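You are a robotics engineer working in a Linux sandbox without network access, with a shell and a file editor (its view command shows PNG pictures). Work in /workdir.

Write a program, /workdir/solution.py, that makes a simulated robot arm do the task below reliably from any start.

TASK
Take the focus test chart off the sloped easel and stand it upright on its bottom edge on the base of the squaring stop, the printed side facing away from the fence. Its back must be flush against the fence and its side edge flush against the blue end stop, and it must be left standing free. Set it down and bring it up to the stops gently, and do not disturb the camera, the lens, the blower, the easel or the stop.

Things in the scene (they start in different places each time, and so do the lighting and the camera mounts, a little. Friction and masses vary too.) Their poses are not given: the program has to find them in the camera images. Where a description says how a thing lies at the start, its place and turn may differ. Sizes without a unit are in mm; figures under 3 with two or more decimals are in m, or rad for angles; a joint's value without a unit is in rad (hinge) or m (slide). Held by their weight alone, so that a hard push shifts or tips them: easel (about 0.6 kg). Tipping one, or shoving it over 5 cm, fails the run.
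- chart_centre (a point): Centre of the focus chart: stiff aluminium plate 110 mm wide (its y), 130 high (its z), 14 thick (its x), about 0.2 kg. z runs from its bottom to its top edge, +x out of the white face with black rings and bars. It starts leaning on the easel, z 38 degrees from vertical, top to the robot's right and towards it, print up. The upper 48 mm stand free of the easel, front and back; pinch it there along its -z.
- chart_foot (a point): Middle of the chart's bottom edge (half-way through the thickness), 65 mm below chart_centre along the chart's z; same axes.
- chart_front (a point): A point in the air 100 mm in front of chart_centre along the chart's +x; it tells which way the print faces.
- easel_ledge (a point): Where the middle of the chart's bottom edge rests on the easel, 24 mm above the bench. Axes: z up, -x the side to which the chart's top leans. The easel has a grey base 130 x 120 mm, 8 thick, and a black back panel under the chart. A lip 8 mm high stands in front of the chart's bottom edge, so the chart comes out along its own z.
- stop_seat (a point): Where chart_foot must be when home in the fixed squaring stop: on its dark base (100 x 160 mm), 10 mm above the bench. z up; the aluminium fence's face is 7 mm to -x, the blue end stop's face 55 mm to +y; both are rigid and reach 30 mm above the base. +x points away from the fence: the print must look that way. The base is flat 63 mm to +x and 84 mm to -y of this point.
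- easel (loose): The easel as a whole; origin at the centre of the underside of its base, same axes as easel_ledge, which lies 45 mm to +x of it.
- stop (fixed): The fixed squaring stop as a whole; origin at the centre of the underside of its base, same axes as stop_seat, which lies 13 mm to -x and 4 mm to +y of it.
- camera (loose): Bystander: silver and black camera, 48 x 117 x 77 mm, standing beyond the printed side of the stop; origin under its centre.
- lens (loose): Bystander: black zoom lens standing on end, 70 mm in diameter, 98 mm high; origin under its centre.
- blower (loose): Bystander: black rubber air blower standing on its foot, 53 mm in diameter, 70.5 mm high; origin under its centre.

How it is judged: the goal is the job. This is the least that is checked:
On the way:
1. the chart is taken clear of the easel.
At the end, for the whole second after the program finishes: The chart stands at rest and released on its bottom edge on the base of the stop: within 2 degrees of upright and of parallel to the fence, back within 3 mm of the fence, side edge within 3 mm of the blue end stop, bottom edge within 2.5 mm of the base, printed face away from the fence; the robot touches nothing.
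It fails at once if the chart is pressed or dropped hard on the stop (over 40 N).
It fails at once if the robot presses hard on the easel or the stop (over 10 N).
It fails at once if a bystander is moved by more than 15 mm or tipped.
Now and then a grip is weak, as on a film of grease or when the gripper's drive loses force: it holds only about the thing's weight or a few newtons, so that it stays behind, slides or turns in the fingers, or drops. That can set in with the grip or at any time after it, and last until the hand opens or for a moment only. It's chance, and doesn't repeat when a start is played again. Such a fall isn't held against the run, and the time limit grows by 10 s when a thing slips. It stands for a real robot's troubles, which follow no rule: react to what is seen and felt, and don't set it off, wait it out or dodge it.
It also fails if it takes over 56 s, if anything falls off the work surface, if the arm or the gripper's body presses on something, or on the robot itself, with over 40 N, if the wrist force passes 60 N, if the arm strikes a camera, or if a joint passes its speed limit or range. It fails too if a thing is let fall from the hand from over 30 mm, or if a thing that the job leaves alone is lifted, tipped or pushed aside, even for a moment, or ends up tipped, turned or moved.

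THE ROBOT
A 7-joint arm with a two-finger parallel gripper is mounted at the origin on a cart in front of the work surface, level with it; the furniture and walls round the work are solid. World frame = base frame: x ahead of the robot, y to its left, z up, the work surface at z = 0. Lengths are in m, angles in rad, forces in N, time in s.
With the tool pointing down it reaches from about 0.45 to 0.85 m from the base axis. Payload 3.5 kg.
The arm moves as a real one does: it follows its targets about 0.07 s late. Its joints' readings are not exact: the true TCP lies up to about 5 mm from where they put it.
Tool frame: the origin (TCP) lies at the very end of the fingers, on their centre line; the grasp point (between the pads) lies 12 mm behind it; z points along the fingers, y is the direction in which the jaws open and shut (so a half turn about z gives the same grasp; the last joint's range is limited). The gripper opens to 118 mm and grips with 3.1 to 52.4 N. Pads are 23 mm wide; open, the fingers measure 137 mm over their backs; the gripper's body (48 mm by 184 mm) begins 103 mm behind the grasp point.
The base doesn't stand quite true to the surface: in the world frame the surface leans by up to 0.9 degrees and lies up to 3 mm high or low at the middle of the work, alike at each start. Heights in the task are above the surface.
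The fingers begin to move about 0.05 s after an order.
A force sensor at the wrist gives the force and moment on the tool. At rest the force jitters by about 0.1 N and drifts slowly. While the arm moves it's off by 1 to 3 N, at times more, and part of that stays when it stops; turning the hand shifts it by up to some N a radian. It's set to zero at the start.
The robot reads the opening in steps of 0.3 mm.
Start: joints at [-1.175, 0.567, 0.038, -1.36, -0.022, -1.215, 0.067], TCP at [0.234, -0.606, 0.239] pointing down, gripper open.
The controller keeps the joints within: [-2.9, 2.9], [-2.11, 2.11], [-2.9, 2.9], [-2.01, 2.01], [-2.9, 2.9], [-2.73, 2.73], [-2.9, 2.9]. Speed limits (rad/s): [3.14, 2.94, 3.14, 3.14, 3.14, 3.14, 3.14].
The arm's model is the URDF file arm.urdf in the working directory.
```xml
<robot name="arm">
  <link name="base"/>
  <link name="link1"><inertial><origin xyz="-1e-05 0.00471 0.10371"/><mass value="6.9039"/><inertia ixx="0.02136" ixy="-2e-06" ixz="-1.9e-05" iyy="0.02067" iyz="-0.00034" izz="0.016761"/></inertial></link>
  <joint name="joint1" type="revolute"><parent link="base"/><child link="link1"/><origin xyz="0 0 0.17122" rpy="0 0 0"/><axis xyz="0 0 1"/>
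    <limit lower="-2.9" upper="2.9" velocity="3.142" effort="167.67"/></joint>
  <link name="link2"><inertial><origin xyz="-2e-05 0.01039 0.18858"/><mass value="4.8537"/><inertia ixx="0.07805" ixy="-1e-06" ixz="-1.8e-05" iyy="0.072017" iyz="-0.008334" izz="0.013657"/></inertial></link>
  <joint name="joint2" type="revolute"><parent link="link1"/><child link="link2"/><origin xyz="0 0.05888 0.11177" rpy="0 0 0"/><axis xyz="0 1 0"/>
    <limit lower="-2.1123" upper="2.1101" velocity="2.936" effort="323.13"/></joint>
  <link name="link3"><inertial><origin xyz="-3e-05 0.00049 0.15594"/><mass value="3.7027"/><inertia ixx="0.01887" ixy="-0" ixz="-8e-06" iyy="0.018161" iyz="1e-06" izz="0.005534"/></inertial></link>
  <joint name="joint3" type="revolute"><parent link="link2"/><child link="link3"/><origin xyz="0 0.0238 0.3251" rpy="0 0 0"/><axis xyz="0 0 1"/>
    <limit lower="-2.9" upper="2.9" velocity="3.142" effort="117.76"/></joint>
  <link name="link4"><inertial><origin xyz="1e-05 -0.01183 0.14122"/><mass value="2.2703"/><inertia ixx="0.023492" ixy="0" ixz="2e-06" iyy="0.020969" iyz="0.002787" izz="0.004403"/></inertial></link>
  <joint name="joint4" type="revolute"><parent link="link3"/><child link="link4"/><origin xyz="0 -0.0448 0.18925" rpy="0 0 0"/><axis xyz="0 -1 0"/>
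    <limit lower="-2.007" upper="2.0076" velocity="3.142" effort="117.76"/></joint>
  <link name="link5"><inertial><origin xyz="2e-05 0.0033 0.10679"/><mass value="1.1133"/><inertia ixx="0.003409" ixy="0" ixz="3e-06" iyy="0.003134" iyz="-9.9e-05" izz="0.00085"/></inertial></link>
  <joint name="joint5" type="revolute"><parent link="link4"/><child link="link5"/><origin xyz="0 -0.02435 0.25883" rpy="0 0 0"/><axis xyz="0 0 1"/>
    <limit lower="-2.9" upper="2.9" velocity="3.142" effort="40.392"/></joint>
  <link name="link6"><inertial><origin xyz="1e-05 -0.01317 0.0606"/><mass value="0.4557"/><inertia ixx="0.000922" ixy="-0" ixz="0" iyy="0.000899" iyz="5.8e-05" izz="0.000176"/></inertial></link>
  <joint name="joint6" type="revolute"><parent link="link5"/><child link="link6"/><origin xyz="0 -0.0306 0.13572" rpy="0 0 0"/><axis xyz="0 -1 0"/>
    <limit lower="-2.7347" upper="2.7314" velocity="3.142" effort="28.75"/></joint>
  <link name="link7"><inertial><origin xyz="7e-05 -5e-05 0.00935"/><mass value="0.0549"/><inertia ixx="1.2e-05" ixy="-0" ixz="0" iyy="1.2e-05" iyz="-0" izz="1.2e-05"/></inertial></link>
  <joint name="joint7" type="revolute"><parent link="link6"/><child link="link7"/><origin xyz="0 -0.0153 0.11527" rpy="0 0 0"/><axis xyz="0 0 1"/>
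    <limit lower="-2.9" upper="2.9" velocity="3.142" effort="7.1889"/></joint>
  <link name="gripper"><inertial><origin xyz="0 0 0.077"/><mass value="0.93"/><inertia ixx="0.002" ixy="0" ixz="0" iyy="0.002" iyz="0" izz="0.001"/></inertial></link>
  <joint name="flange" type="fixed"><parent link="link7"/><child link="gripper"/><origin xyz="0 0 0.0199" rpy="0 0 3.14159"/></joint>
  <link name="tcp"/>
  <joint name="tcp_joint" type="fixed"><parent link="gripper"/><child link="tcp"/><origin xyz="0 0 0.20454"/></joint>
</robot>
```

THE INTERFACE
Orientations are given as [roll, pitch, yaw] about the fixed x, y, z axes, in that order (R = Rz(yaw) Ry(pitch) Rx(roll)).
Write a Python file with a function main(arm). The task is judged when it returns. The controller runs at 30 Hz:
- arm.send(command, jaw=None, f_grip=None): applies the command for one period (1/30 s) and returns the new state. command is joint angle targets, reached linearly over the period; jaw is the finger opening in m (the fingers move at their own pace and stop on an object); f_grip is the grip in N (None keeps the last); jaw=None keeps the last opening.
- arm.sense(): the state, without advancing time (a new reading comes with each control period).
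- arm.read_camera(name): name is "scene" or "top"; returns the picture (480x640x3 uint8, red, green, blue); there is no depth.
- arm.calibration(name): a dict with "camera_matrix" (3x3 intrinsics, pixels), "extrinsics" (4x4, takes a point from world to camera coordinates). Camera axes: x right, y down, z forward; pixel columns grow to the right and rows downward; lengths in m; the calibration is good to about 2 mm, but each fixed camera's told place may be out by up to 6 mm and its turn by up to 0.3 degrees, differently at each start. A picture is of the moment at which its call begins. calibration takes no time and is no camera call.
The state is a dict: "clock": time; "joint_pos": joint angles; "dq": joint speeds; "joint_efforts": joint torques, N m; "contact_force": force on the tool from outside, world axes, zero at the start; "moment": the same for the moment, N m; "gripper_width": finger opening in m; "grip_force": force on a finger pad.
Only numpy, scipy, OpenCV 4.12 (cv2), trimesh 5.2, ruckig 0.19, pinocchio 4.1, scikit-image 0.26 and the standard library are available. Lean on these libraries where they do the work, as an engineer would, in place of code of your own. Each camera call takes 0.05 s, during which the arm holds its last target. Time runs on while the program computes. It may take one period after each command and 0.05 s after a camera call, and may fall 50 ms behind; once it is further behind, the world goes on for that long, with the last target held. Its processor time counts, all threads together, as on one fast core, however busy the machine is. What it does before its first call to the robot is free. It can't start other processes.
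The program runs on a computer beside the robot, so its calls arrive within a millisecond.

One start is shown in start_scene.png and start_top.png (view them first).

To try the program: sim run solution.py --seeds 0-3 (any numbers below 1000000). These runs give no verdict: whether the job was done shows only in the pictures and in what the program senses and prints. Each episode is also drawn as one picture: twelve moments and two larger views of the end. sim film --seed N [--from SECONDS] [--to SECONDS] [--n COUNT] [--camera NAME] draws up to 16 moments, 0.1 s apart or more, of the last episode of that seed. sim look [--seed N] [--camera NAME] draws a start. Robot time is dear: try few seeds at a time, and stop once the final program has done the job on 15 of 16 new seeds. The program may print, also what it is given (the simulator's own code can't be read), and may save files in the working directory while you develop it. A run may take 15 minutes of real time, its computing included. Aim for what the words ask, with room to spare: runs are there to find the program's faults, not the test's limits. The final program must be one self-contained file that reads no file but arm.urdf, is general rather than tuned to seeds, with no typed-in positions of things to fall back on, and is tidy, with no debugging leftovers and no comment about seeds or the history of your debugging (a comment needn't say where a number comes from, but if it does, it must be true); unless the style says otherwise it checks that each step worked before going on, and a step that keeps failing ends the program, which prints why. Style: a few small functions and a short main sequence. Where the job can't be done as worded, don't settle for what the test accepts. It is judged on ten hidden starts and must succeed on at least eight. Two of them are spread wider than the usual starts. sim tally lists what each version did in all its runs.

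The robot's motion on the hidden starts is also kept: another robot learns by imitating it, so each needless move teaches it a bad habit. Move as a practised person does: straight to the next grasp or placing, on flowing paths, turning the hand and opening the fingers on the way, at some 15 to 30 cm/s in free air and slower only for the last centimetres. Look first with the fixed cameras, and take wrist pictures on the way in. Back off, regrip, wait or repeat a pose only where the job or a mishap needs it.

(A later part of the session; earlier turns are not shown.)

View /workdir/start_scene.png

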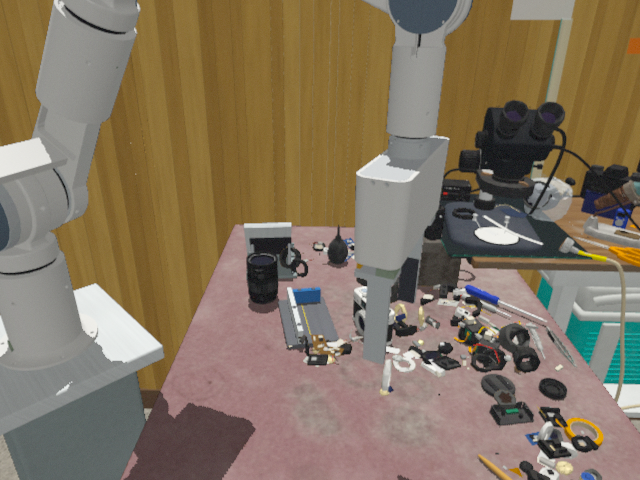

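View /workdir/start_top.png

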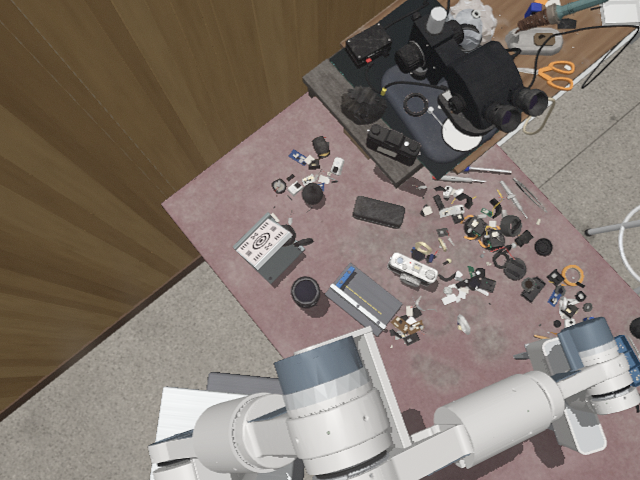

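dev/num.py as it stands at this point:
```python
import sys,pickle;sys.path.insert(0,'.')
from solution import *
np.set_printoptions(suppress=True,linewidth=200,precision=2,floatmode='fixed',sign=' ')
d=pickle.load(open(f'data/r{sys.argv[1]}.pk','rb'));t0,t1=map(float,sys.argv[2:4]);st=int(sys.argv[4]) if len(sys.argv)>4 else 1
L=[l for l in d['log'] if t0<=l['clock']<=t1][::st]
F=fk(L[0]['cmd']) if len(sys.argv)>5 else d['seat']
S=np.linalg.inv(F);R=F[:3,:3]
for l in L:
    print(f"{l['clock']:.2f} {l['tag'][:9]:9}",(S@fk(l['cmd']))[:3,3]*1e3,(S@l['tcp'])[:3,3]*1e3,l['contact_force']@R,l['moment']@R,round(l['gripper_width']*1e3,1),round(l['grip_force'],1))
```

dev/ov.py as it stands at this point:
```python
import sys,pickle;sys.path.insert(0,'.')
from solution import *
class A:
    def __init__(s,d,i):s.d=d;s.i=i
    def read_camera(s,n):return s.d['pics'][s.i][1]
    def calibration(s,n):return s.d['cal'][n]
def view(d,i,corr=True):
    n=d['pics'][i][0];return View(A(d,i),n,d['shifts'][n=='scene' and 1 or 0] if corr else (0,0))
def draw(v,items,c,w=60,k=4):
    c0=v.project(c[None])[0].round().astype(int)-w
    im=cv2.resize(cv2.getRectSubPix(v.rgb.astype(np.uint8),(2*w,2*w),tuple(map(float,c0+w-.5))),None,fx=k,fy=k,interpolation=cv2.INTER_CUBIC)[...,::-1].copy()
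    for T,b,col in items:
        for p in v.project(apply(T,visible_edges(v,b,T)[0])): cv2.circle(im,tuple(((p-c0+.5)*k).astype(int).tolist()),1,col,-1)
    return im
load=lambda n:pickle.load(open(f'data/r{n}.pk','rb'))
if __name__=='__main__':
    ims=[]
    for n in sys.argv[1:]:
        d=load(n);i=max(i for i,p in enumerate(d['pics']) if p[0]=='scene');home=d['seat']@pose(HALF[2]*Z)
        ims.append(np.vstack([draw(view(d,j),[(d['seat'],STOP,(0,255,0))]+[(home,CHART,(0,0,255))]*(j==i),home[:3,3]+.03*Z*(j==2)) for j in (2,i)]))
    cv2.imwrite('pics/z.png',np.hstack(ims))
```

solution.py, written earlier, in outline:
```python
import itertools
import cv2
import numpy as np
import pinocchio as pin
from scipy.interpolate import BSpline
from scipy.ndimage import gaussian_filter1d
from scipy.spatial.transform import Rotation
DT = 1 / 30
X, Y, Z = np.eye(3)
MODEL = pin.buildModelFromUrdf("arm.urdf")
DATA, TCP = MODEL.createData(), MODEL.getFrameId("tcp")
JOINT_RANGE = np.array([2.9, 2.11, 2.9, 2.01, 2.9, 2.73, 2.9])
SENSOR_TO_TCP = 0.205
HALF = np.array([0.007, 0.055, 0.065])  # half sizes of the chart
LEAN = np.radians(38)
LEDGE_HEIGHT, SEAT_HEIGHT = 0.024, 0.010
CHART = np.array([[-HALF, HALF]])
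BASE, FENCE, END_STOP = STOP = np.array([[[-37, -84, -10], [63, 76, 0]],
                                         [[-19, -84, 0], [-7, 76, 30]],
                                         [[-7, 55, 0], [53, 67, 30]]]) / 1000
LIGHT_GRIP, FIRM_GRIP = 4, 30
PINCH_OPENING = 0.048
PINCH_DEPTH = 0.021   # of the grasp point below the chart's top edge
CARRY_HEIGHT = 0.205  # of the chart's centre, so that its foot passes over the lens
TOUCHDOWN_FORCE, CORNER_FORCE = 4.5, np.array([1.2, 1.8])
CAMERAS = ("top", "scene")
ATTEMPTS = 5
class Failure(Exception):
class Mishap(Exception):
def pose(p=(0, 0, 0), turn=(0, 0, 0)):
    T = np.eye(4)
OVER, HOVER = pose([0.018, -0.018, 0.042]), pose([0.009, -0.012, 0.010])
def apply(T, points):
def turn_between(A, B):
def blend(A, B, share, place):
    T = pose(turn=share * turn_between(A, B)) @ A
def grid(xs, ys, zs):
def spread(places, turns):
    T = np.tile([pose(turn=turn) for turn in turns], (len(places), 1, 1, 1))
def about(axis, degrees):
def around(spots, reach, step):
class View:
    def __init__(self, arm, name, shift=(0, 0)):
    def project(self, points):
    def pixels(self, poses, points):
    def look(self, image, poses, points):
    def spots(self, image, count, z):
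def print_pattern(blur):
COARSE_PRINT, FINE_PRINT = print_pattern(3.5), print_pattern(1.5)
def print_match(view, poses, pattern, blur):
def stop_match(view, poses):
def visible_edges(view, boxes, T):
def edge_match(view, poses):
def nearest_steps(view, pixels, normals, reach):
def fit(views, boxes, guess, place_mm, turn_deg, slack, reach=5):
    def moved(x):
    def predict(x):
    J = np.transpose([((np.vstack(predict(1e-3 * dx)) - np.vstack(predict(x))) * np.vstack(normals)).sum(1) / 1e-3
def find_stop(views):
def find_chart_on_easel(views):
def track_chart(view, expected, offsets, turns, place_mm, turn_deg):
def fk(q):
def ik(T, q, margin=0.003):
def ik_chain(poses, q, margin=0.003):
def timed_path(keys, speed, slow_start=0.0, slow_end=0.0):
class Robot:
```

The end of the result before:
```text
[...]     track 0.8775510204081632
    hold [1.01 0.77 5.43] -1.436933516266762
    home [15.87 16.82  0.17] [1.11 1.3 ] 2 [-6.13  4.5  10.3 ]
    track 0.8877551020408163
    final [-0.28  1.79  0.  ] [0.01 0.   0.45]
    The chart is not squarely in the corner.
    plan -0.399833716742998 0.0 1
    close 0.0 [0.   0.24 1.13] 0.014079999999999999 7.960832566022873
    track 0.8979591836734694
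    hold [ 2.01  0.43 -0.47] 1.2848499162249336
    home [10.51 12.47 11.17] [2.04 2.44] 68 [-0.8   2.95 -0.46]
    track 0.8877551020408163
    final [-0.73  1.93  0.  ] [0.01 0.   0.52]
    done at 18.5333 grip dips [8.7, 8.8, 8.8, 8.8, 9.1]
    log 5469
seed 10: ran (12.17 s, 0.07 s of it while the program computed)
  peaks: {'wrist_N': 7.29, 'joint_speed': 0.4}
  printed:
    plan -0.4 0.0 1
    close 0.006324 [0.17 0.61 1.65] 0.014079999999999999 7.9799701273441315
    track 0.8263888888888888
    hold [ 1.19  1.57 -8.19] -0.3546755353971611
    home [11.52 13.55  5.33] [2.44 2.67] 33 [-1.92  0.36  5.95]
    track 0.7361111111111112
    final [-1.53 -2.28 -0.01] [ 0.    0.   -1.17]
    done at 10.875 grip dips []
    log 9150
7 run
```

```bash
cd /workdir; python3 dev/num.py 9150 6.6 10.2 4; cat > dev/last.py <<'E'
import sys;sys.path.insert(0,'dev')
from ov import *
ims=[]
for n in sys.argv[1:]:
    d=load(n);t=[p[1] for p in d['pics'] if p[0]=='top'][-1];s=[p[1] for p in d['pics'] if p[0]=='scene'][-1]
    ims.append(np.vstack([cv2.resize(t[150:370,180:460,::-1],None,fx=2,fy=2,interpolation=cv2.INTER_CUBIC),cv2.resize(s[170:390,180:460,::-1],None,fx=2,fy=2,interpolation=cv2.INTER_CUBIC)]))
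cv2.imwrite('pics/z.png',np.hstack(ims))
E
python3 dev/last.py 1642 9289 2175
```

View /workdir/pics/z.png

```text
6.61 carry     [ 20.81 -14.96 183.18] [ 22.75  -9.45 203.96] [-0.67 -0.94 -0.59] [-0.13  0.02 -0.01] 13.8 29.9
6.74 carry     [ 18.77 -17.70 156.69] [ 17.58 -17.59 173.07] [-0.31  0.20 -3.05] [-0.04  0.02 -0.01] 13.8 29.9
6.88 carry     [ 18.13 -17.96 142.37] [ 15.97 -18.59 151.19] [-0.07  0.49 -2.50] [-0.01  0.02 -0.01] 13.8 29.9
7.06 lower     [ 17.97 -17.99 138.92] [ 17.01 -18.58 140.60] [ 0.39  0.30 -2.60] [ 0.00  0.01 -0.01] 13.8 29.9
7.19 lower     [ 16.43 -17.23 134.96] [ 17.55 -18.66 139.57] [ 0.36  0.04 -2.00] [-0.02 -0.04 -0.01] 13.8 29.9
7.33 lower     [ 12.54 -15.47 125.58] [ 14.45 -17.58 131.74] [ 0.28  0.60 -1.45] [ 0.00 -0.00 -0.02] 13.8 29.9
7.46 lower     [  8.72 -13.92 117.12] [  9.45 -16.11 121.05] [-0.16  0.95 -2.63] [-0.01  0.01 -0.02] 13.8 29.9
7.59 feel_home [  7.81 -13.57 115.19] [  6.37 -15.31 115.02] [-0.71  0.46 -2.63] [ 0.02  0.03  0.01] 13.8 29.9
7.72 feel_home [  6.94 -12.70 115.19] [  6.79 -14.97 114.76] [-0.13 -0.14 -2.05] [-0.02  0.01  0.00] 13.8 29.9
7.86 feel_home [  5.21 -10.97 115.19] [  5.22 -12.57 113.36] [-0.04  0.14 -1.94] [-0.00 -0.02 -0.01] 13.8 29.9
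7.99 feel_home [  3.47  -9.24 115.19] [  3.53 -10.12 113.13] [ 0.28 -0.15 -2.00] [ 0.00 -0.01  0.00] 13.8 29.9
8.12 feel_home [  1.74  -7.50 115.19] [  2.44  -8.09 114.32] [-0.40  0.78 -1.86] [ 0.00 -0.02  0.00] 13.8 29.9
8.26 feel_home [  0.01  -5.77 115.19] [  1.01  -6.17 114.89] [-0.14  0.40 -2.06] [ 0.01  0.02 -0.02] 13.8 30.0
8.39 feel_home [ -1.73  -4.04 115.19] [ -0.79  -4.57 115.06] [-0.31  0.32 -1.99] [-0.02  0.01 -0.01] 13.8 30.0
8.53 feel_home [ -3.46  -2.30 115.19] [ -2.62  -3.12 115.17] [ 0.16 -0.07 -2.34] [-0.02 -0.11 -0.02] 13.8 30.0
8.66 feel_home [ -3.99  -0.57 115.19] [ -3.23  -1.85 115.46] [ 1.71 -0.42 -1.46] [-0.14 -0.59 -0.10] 13.8 30.0
8.79 feel_home [ -3.99   0.00 115.03] [ -3.17  -1.11 115.65] [ 1.62 -3.17 -1.14] [-1.00 -0.57 -0.11] 13.8 30.0
8.93 feel_home [ -3.99   0.00 114.36] [ -3.27  -1.07 115.50] [ 1.93 -3.37 -0.97] [-1.02 -0.70 -0.13] 13.8 30.0
9.06 feel_home [ -3.99   0.00 113.69] [ -3.42  -1.11 115.32] [ 2.65 -3.23 -0.82] [-0.95 -0.82 -0.15] 13.8 30.0
9.19 feel_home [ -3.98   0.00 113.03] [ -3.50  -1.15 115.15] [ 2.95 -2.81 -0.80] [-0.84 -0.94 -0.17] 13.8 30.1
9.32 feel_home [ -3.90   0.00 112.36] [ -3.46  -1.03 114.65] [ 2.89 -4.14 -1.12] [-1.12 -0.87 -0.16] 13.8 30.0
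9.46 feel_home [ -3.88   0.00 111.69] [ -3.52  -0.86 113.11] [ 2.99 -4.20 -0.86] [-1.27 -0.96 -0.19] 13.8 30.1
9.59 feel_home [ -3.77   0.00 111.03] [ -3.41  -0.86 112.27] [ 3.03 -4.18 -0.75] [-1.30 -0.95 -0.20] 13.8 30.1
9.72 feel_home [ -3.71   0.00 110.36] [ -3.38  -0.86 111.61] [ 2.80 -4.21 -0.50] [-1.35 -0.89 -0.18] 13.8 30.1
9.86 feel_home [ -3.25  -1.03 111.22] [ -3.19  -1.09 111.14] [ 1.91 -5.79  4.61] [-1.54 -0.72 -0.15] 13.8 30.0
9.99 let_go    [ -3.25  -1.03 111.22] [ -3.82  -0.65 110.78] [-0.40  0.56 -0.43] [ 0.04  0.01 -0.01] 16.6 0.0
10.12 let_go    [ -3.23  -1.02 111.66] [ -3.92  -0.67 110.76] [-0.39  0.33  0.19] [-0.01 -0.00  0.01] 31.0 0.0
```

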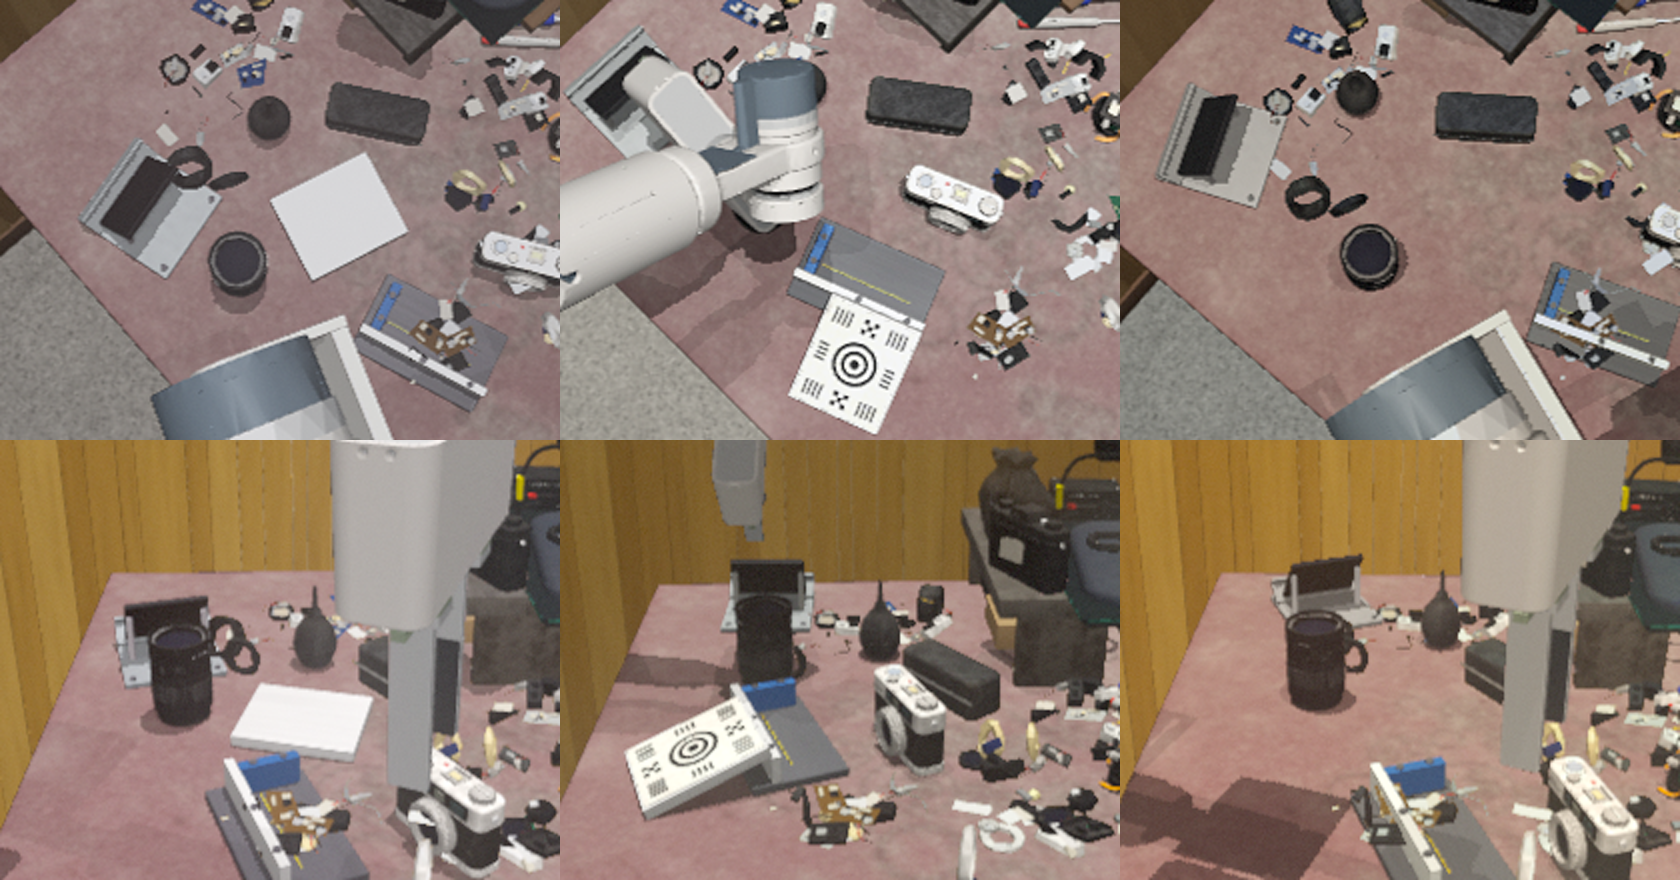

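```bash
cd /workdir; cat > dev/off.py <<'E'
import sys,glob,time,io,contextlib;sys.path.insert(0,'dev')
from ov import *
import solution as S
np.set_printoptions(precision=2,suppress=True)
def body(v,T):
    pts=grid([-7],range(-45,46,10),range(-25,56,10))
    return np.mean(v.look(v.tint,T[None],pts)<0.2*v.look(v.white,T[None],pts))
for f in sorted(glob.glob('data/r*.pk')):
    n=f[6:-3];d=load(n);home=d['seat']@pose(HALF[2]*Z);out=[]
    for i,p in enumerate(d['pics']):
        if p[0]!='scene':continue
        v=view(d,i);poses=home@spread(grid(range(-2,31,2),range(-28,5,2),[0]),about(Z,[-4,0,4]));b=poses[edge_match(v,poses).argmax()]
        c,_,s=fit([v],CHART,b,[4,4,.1],[.1,.1,2],.2,2);out.append(f"t{p[2]['clock']:.0f}:{s:.2f}/{body(v,c):.2f}")
    V=[view(d,0,0),view(d,1,0)]
    print(n,round(fit(V,STOP,d['seat'],[6,6,2],[.35,.35,2],1.8)[2],2),round(fit(V,CHART,find_chart_on_easel(V),[4,6,4],[1,.4,1.2],1.8)[2],2),*out)
class Arm:
    def sense(s):return dict(joint_pos=np.array([-1.175,0.567,0.038,-1.36,-0.022,-1.215,0.067]))
rng=np.random.default_rng(0);res=[]
for i in range(300):
    c=pose([rng.uniform(.45,.7),rng.uniform(-.13,.11),.075],np.radians(rng.uniform(0,90))*Z)@pose(turn=-LEAN*Y)
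    h=pose([rng.uniform(.3,.48),rng.uniform(-.45,-.2),.075],np.radians(rng.uniform(-45,5))*Z)
    r=Robot(Arm());t=time.process_time();o=io.StringIO()
    try:
        with contextlib.redirect_stdout(o):g,k=plan_pinch(r,c,h)
    except Failure:print('fail',c[:2,3],c[:2,0],h[:2,3]);continue
    t=time.process_time()-t
    P=timed_path([r.q]+k,.3,0,.015);k2=ik_chain([T@g for T in carry_path(c,h@OVER)],k[-1]);P2=timed_path([k[-1]]+k2,.28,.01)
    Ts=[fk(q)@np.linalg.inv(g) for q in P2];low=min([apply(T,grid([0],[-55,55],[-65]))[:,2].min() for T in Ts if np.linalg.norm(apply(T,-.065*Z)[:2]-apply(c,-.04*Z)[:2])>.075 and np.linalg.norm(T[:2,3]-(h@OVER)[:2,3])>.025]+[1])
    zmin=min(fk(q)[2,3] for q in P if np.linalg.norm(fk(q)[:2,3]-c[:2,3])>.12)
    w=o.getvalue().split();res.append([float(w[1]),float(w[2]),float(w[3]),t,low,zmin,abs(np.diff(P,axis=0)).max()*30,abs(np.diff(P2,axis=0)).max()*30,len(P)/30,len(P2)/30,min(abs(P[:,5]).min(),abs(P2[:,5]).min()),abs(k[-1][4])])
res=np.array(res);print(np.percentile(res,[0,5,50,90,97,100],axis=0))
E
OMP_NUM_THREADS=1 python3 dev/off.py; python3 -c "
import sys;sys.path.insert(0,'dev')
from ov import *
d=load('2175');a=np.hstack([p[1][...,::-1] for p in d['pics'][-2:]])
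d=load('9150');v=view(d,2);h=fk(d['pics'][2][2]['joint_pos'])@np.linalg.inv(pinch(0,1))
b=draw(v,[(h@pose([.0012,.0016,-.0082]),CHART,(0,0,255))],h[:3,3]);cv2.imwrite('pics/z.png',np.hstack([a,b]))"
```

View /workdir/pics/z.png

```text
1642 0.75 0.82 t0:0.28/0.02 t7:0.36/0.39 t7:0.31/0.37 t8:0.31/0.37
2175 0.81 0.77 t0:0.24/0.18 t8:0.31/0.14 t8:0.28/0.08 t10:0.22/0.17
3069 0.83 0.83 t0:0.26/0.23 t6:0.26/0.18 t6:0.26/0.20 t11:0.52/1.00 t17:0.65/1.00
3980 0.71 0.74 t0:0.26/0.69 t7:0.49/0.90 t13:0.65/1.00 t15:0.28/1.00
5469 0.8 0.72 t0:0.43/0.27 t7:0.43/0.26 t10:0.89/0.99 t13:0.49/0.27 t19:0.89/1.00
5614 0.7 0.86 t0:0.28/0.28 t8:0.60/0.96 t14:0.70/1.00 t15:0.72/1.00
5802 0.73 0.85 t0:0.32/0.23 t7:0.40/0.96 t11:0.49/1.00
6504 0.76 0.66 t0:0.30/0.08 t7:0.57/1.00 t12:0.74/1.00
7986 0.8 0.77 t0:0.35/0.21 t7:0.40/0.82 t13:0.62/1.00
8118 0.79 0.75 t0:0.28/0.16 t7:0.38/0.96 t12:0.53/1.00
8821 0.68 0.76 t0:0.33/0.13 t7:0.45/1.00 t14:0.74/1.00 t15:0.74/1.00
8833 0.72 0.79 t0:0.46/0.34 t6:0.52/0.94 t12:0.74/1.00
9150 0.61 0.86 t0:0.25/0.11 t7:0.54/1.00 t11:0.74/1.00
9289 0.86 0.85 t0:0.33/0.39 t8:0.35/0.29 t8:0.39/0.32 t13:0.24/0.40 t13:0.26/0.34 t17:0.28/0.42 t17:0.26/0.42 t20:0.25/0.42 t20:0.24/0.37 t24:0.25/0.33 t24:0.24/0.33
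fail [ 0.64 -0.01] [0.09 0.78] [ 0.31 -0.24]
fail [0.48 0.03] [0.79 0.01] [ 0.33 -0.34]
fail [0.52 0.1 ] [0.79 0.03] [ 0.33 -0.39]
fail [0.5  0.06] [0.79 0.02] [ 0.4 -0.4]
fail [0.53 0.03] [0.12 0.78] [ 0.35 -0.2 ]
fail [0.46 0.03] [0.79 0.01] [ 0.31 -0.44]
[[-0.8   0.    1.    0.    0.12  0.14  0.35  0.83  2.53  2.03  0.4   0.58]
 [-0.8   0.    1.    0.01  0.13  0.15  0.4   1.03  2.67  2.22  0.7   0.71]
 [-0.8   0.    1.    0.03  0.13  0.18  0.71  1.27  3.1   2.58  0.95  1.33]
 [ 0.04 35.    1.    0.08  0.14  0.19  1.01  1.27  3.4   2.9   1.22  1.66]
 [ 0.04 46.05  1.    0.11  0.14  0.19  1.11  1.27  3.57  3.07  1.22  1.74]
 [ 0.04 60.    1.    0.14  0.15  0.19  1.22  1.28  3.83  3.3   1.22  1.83]]
```

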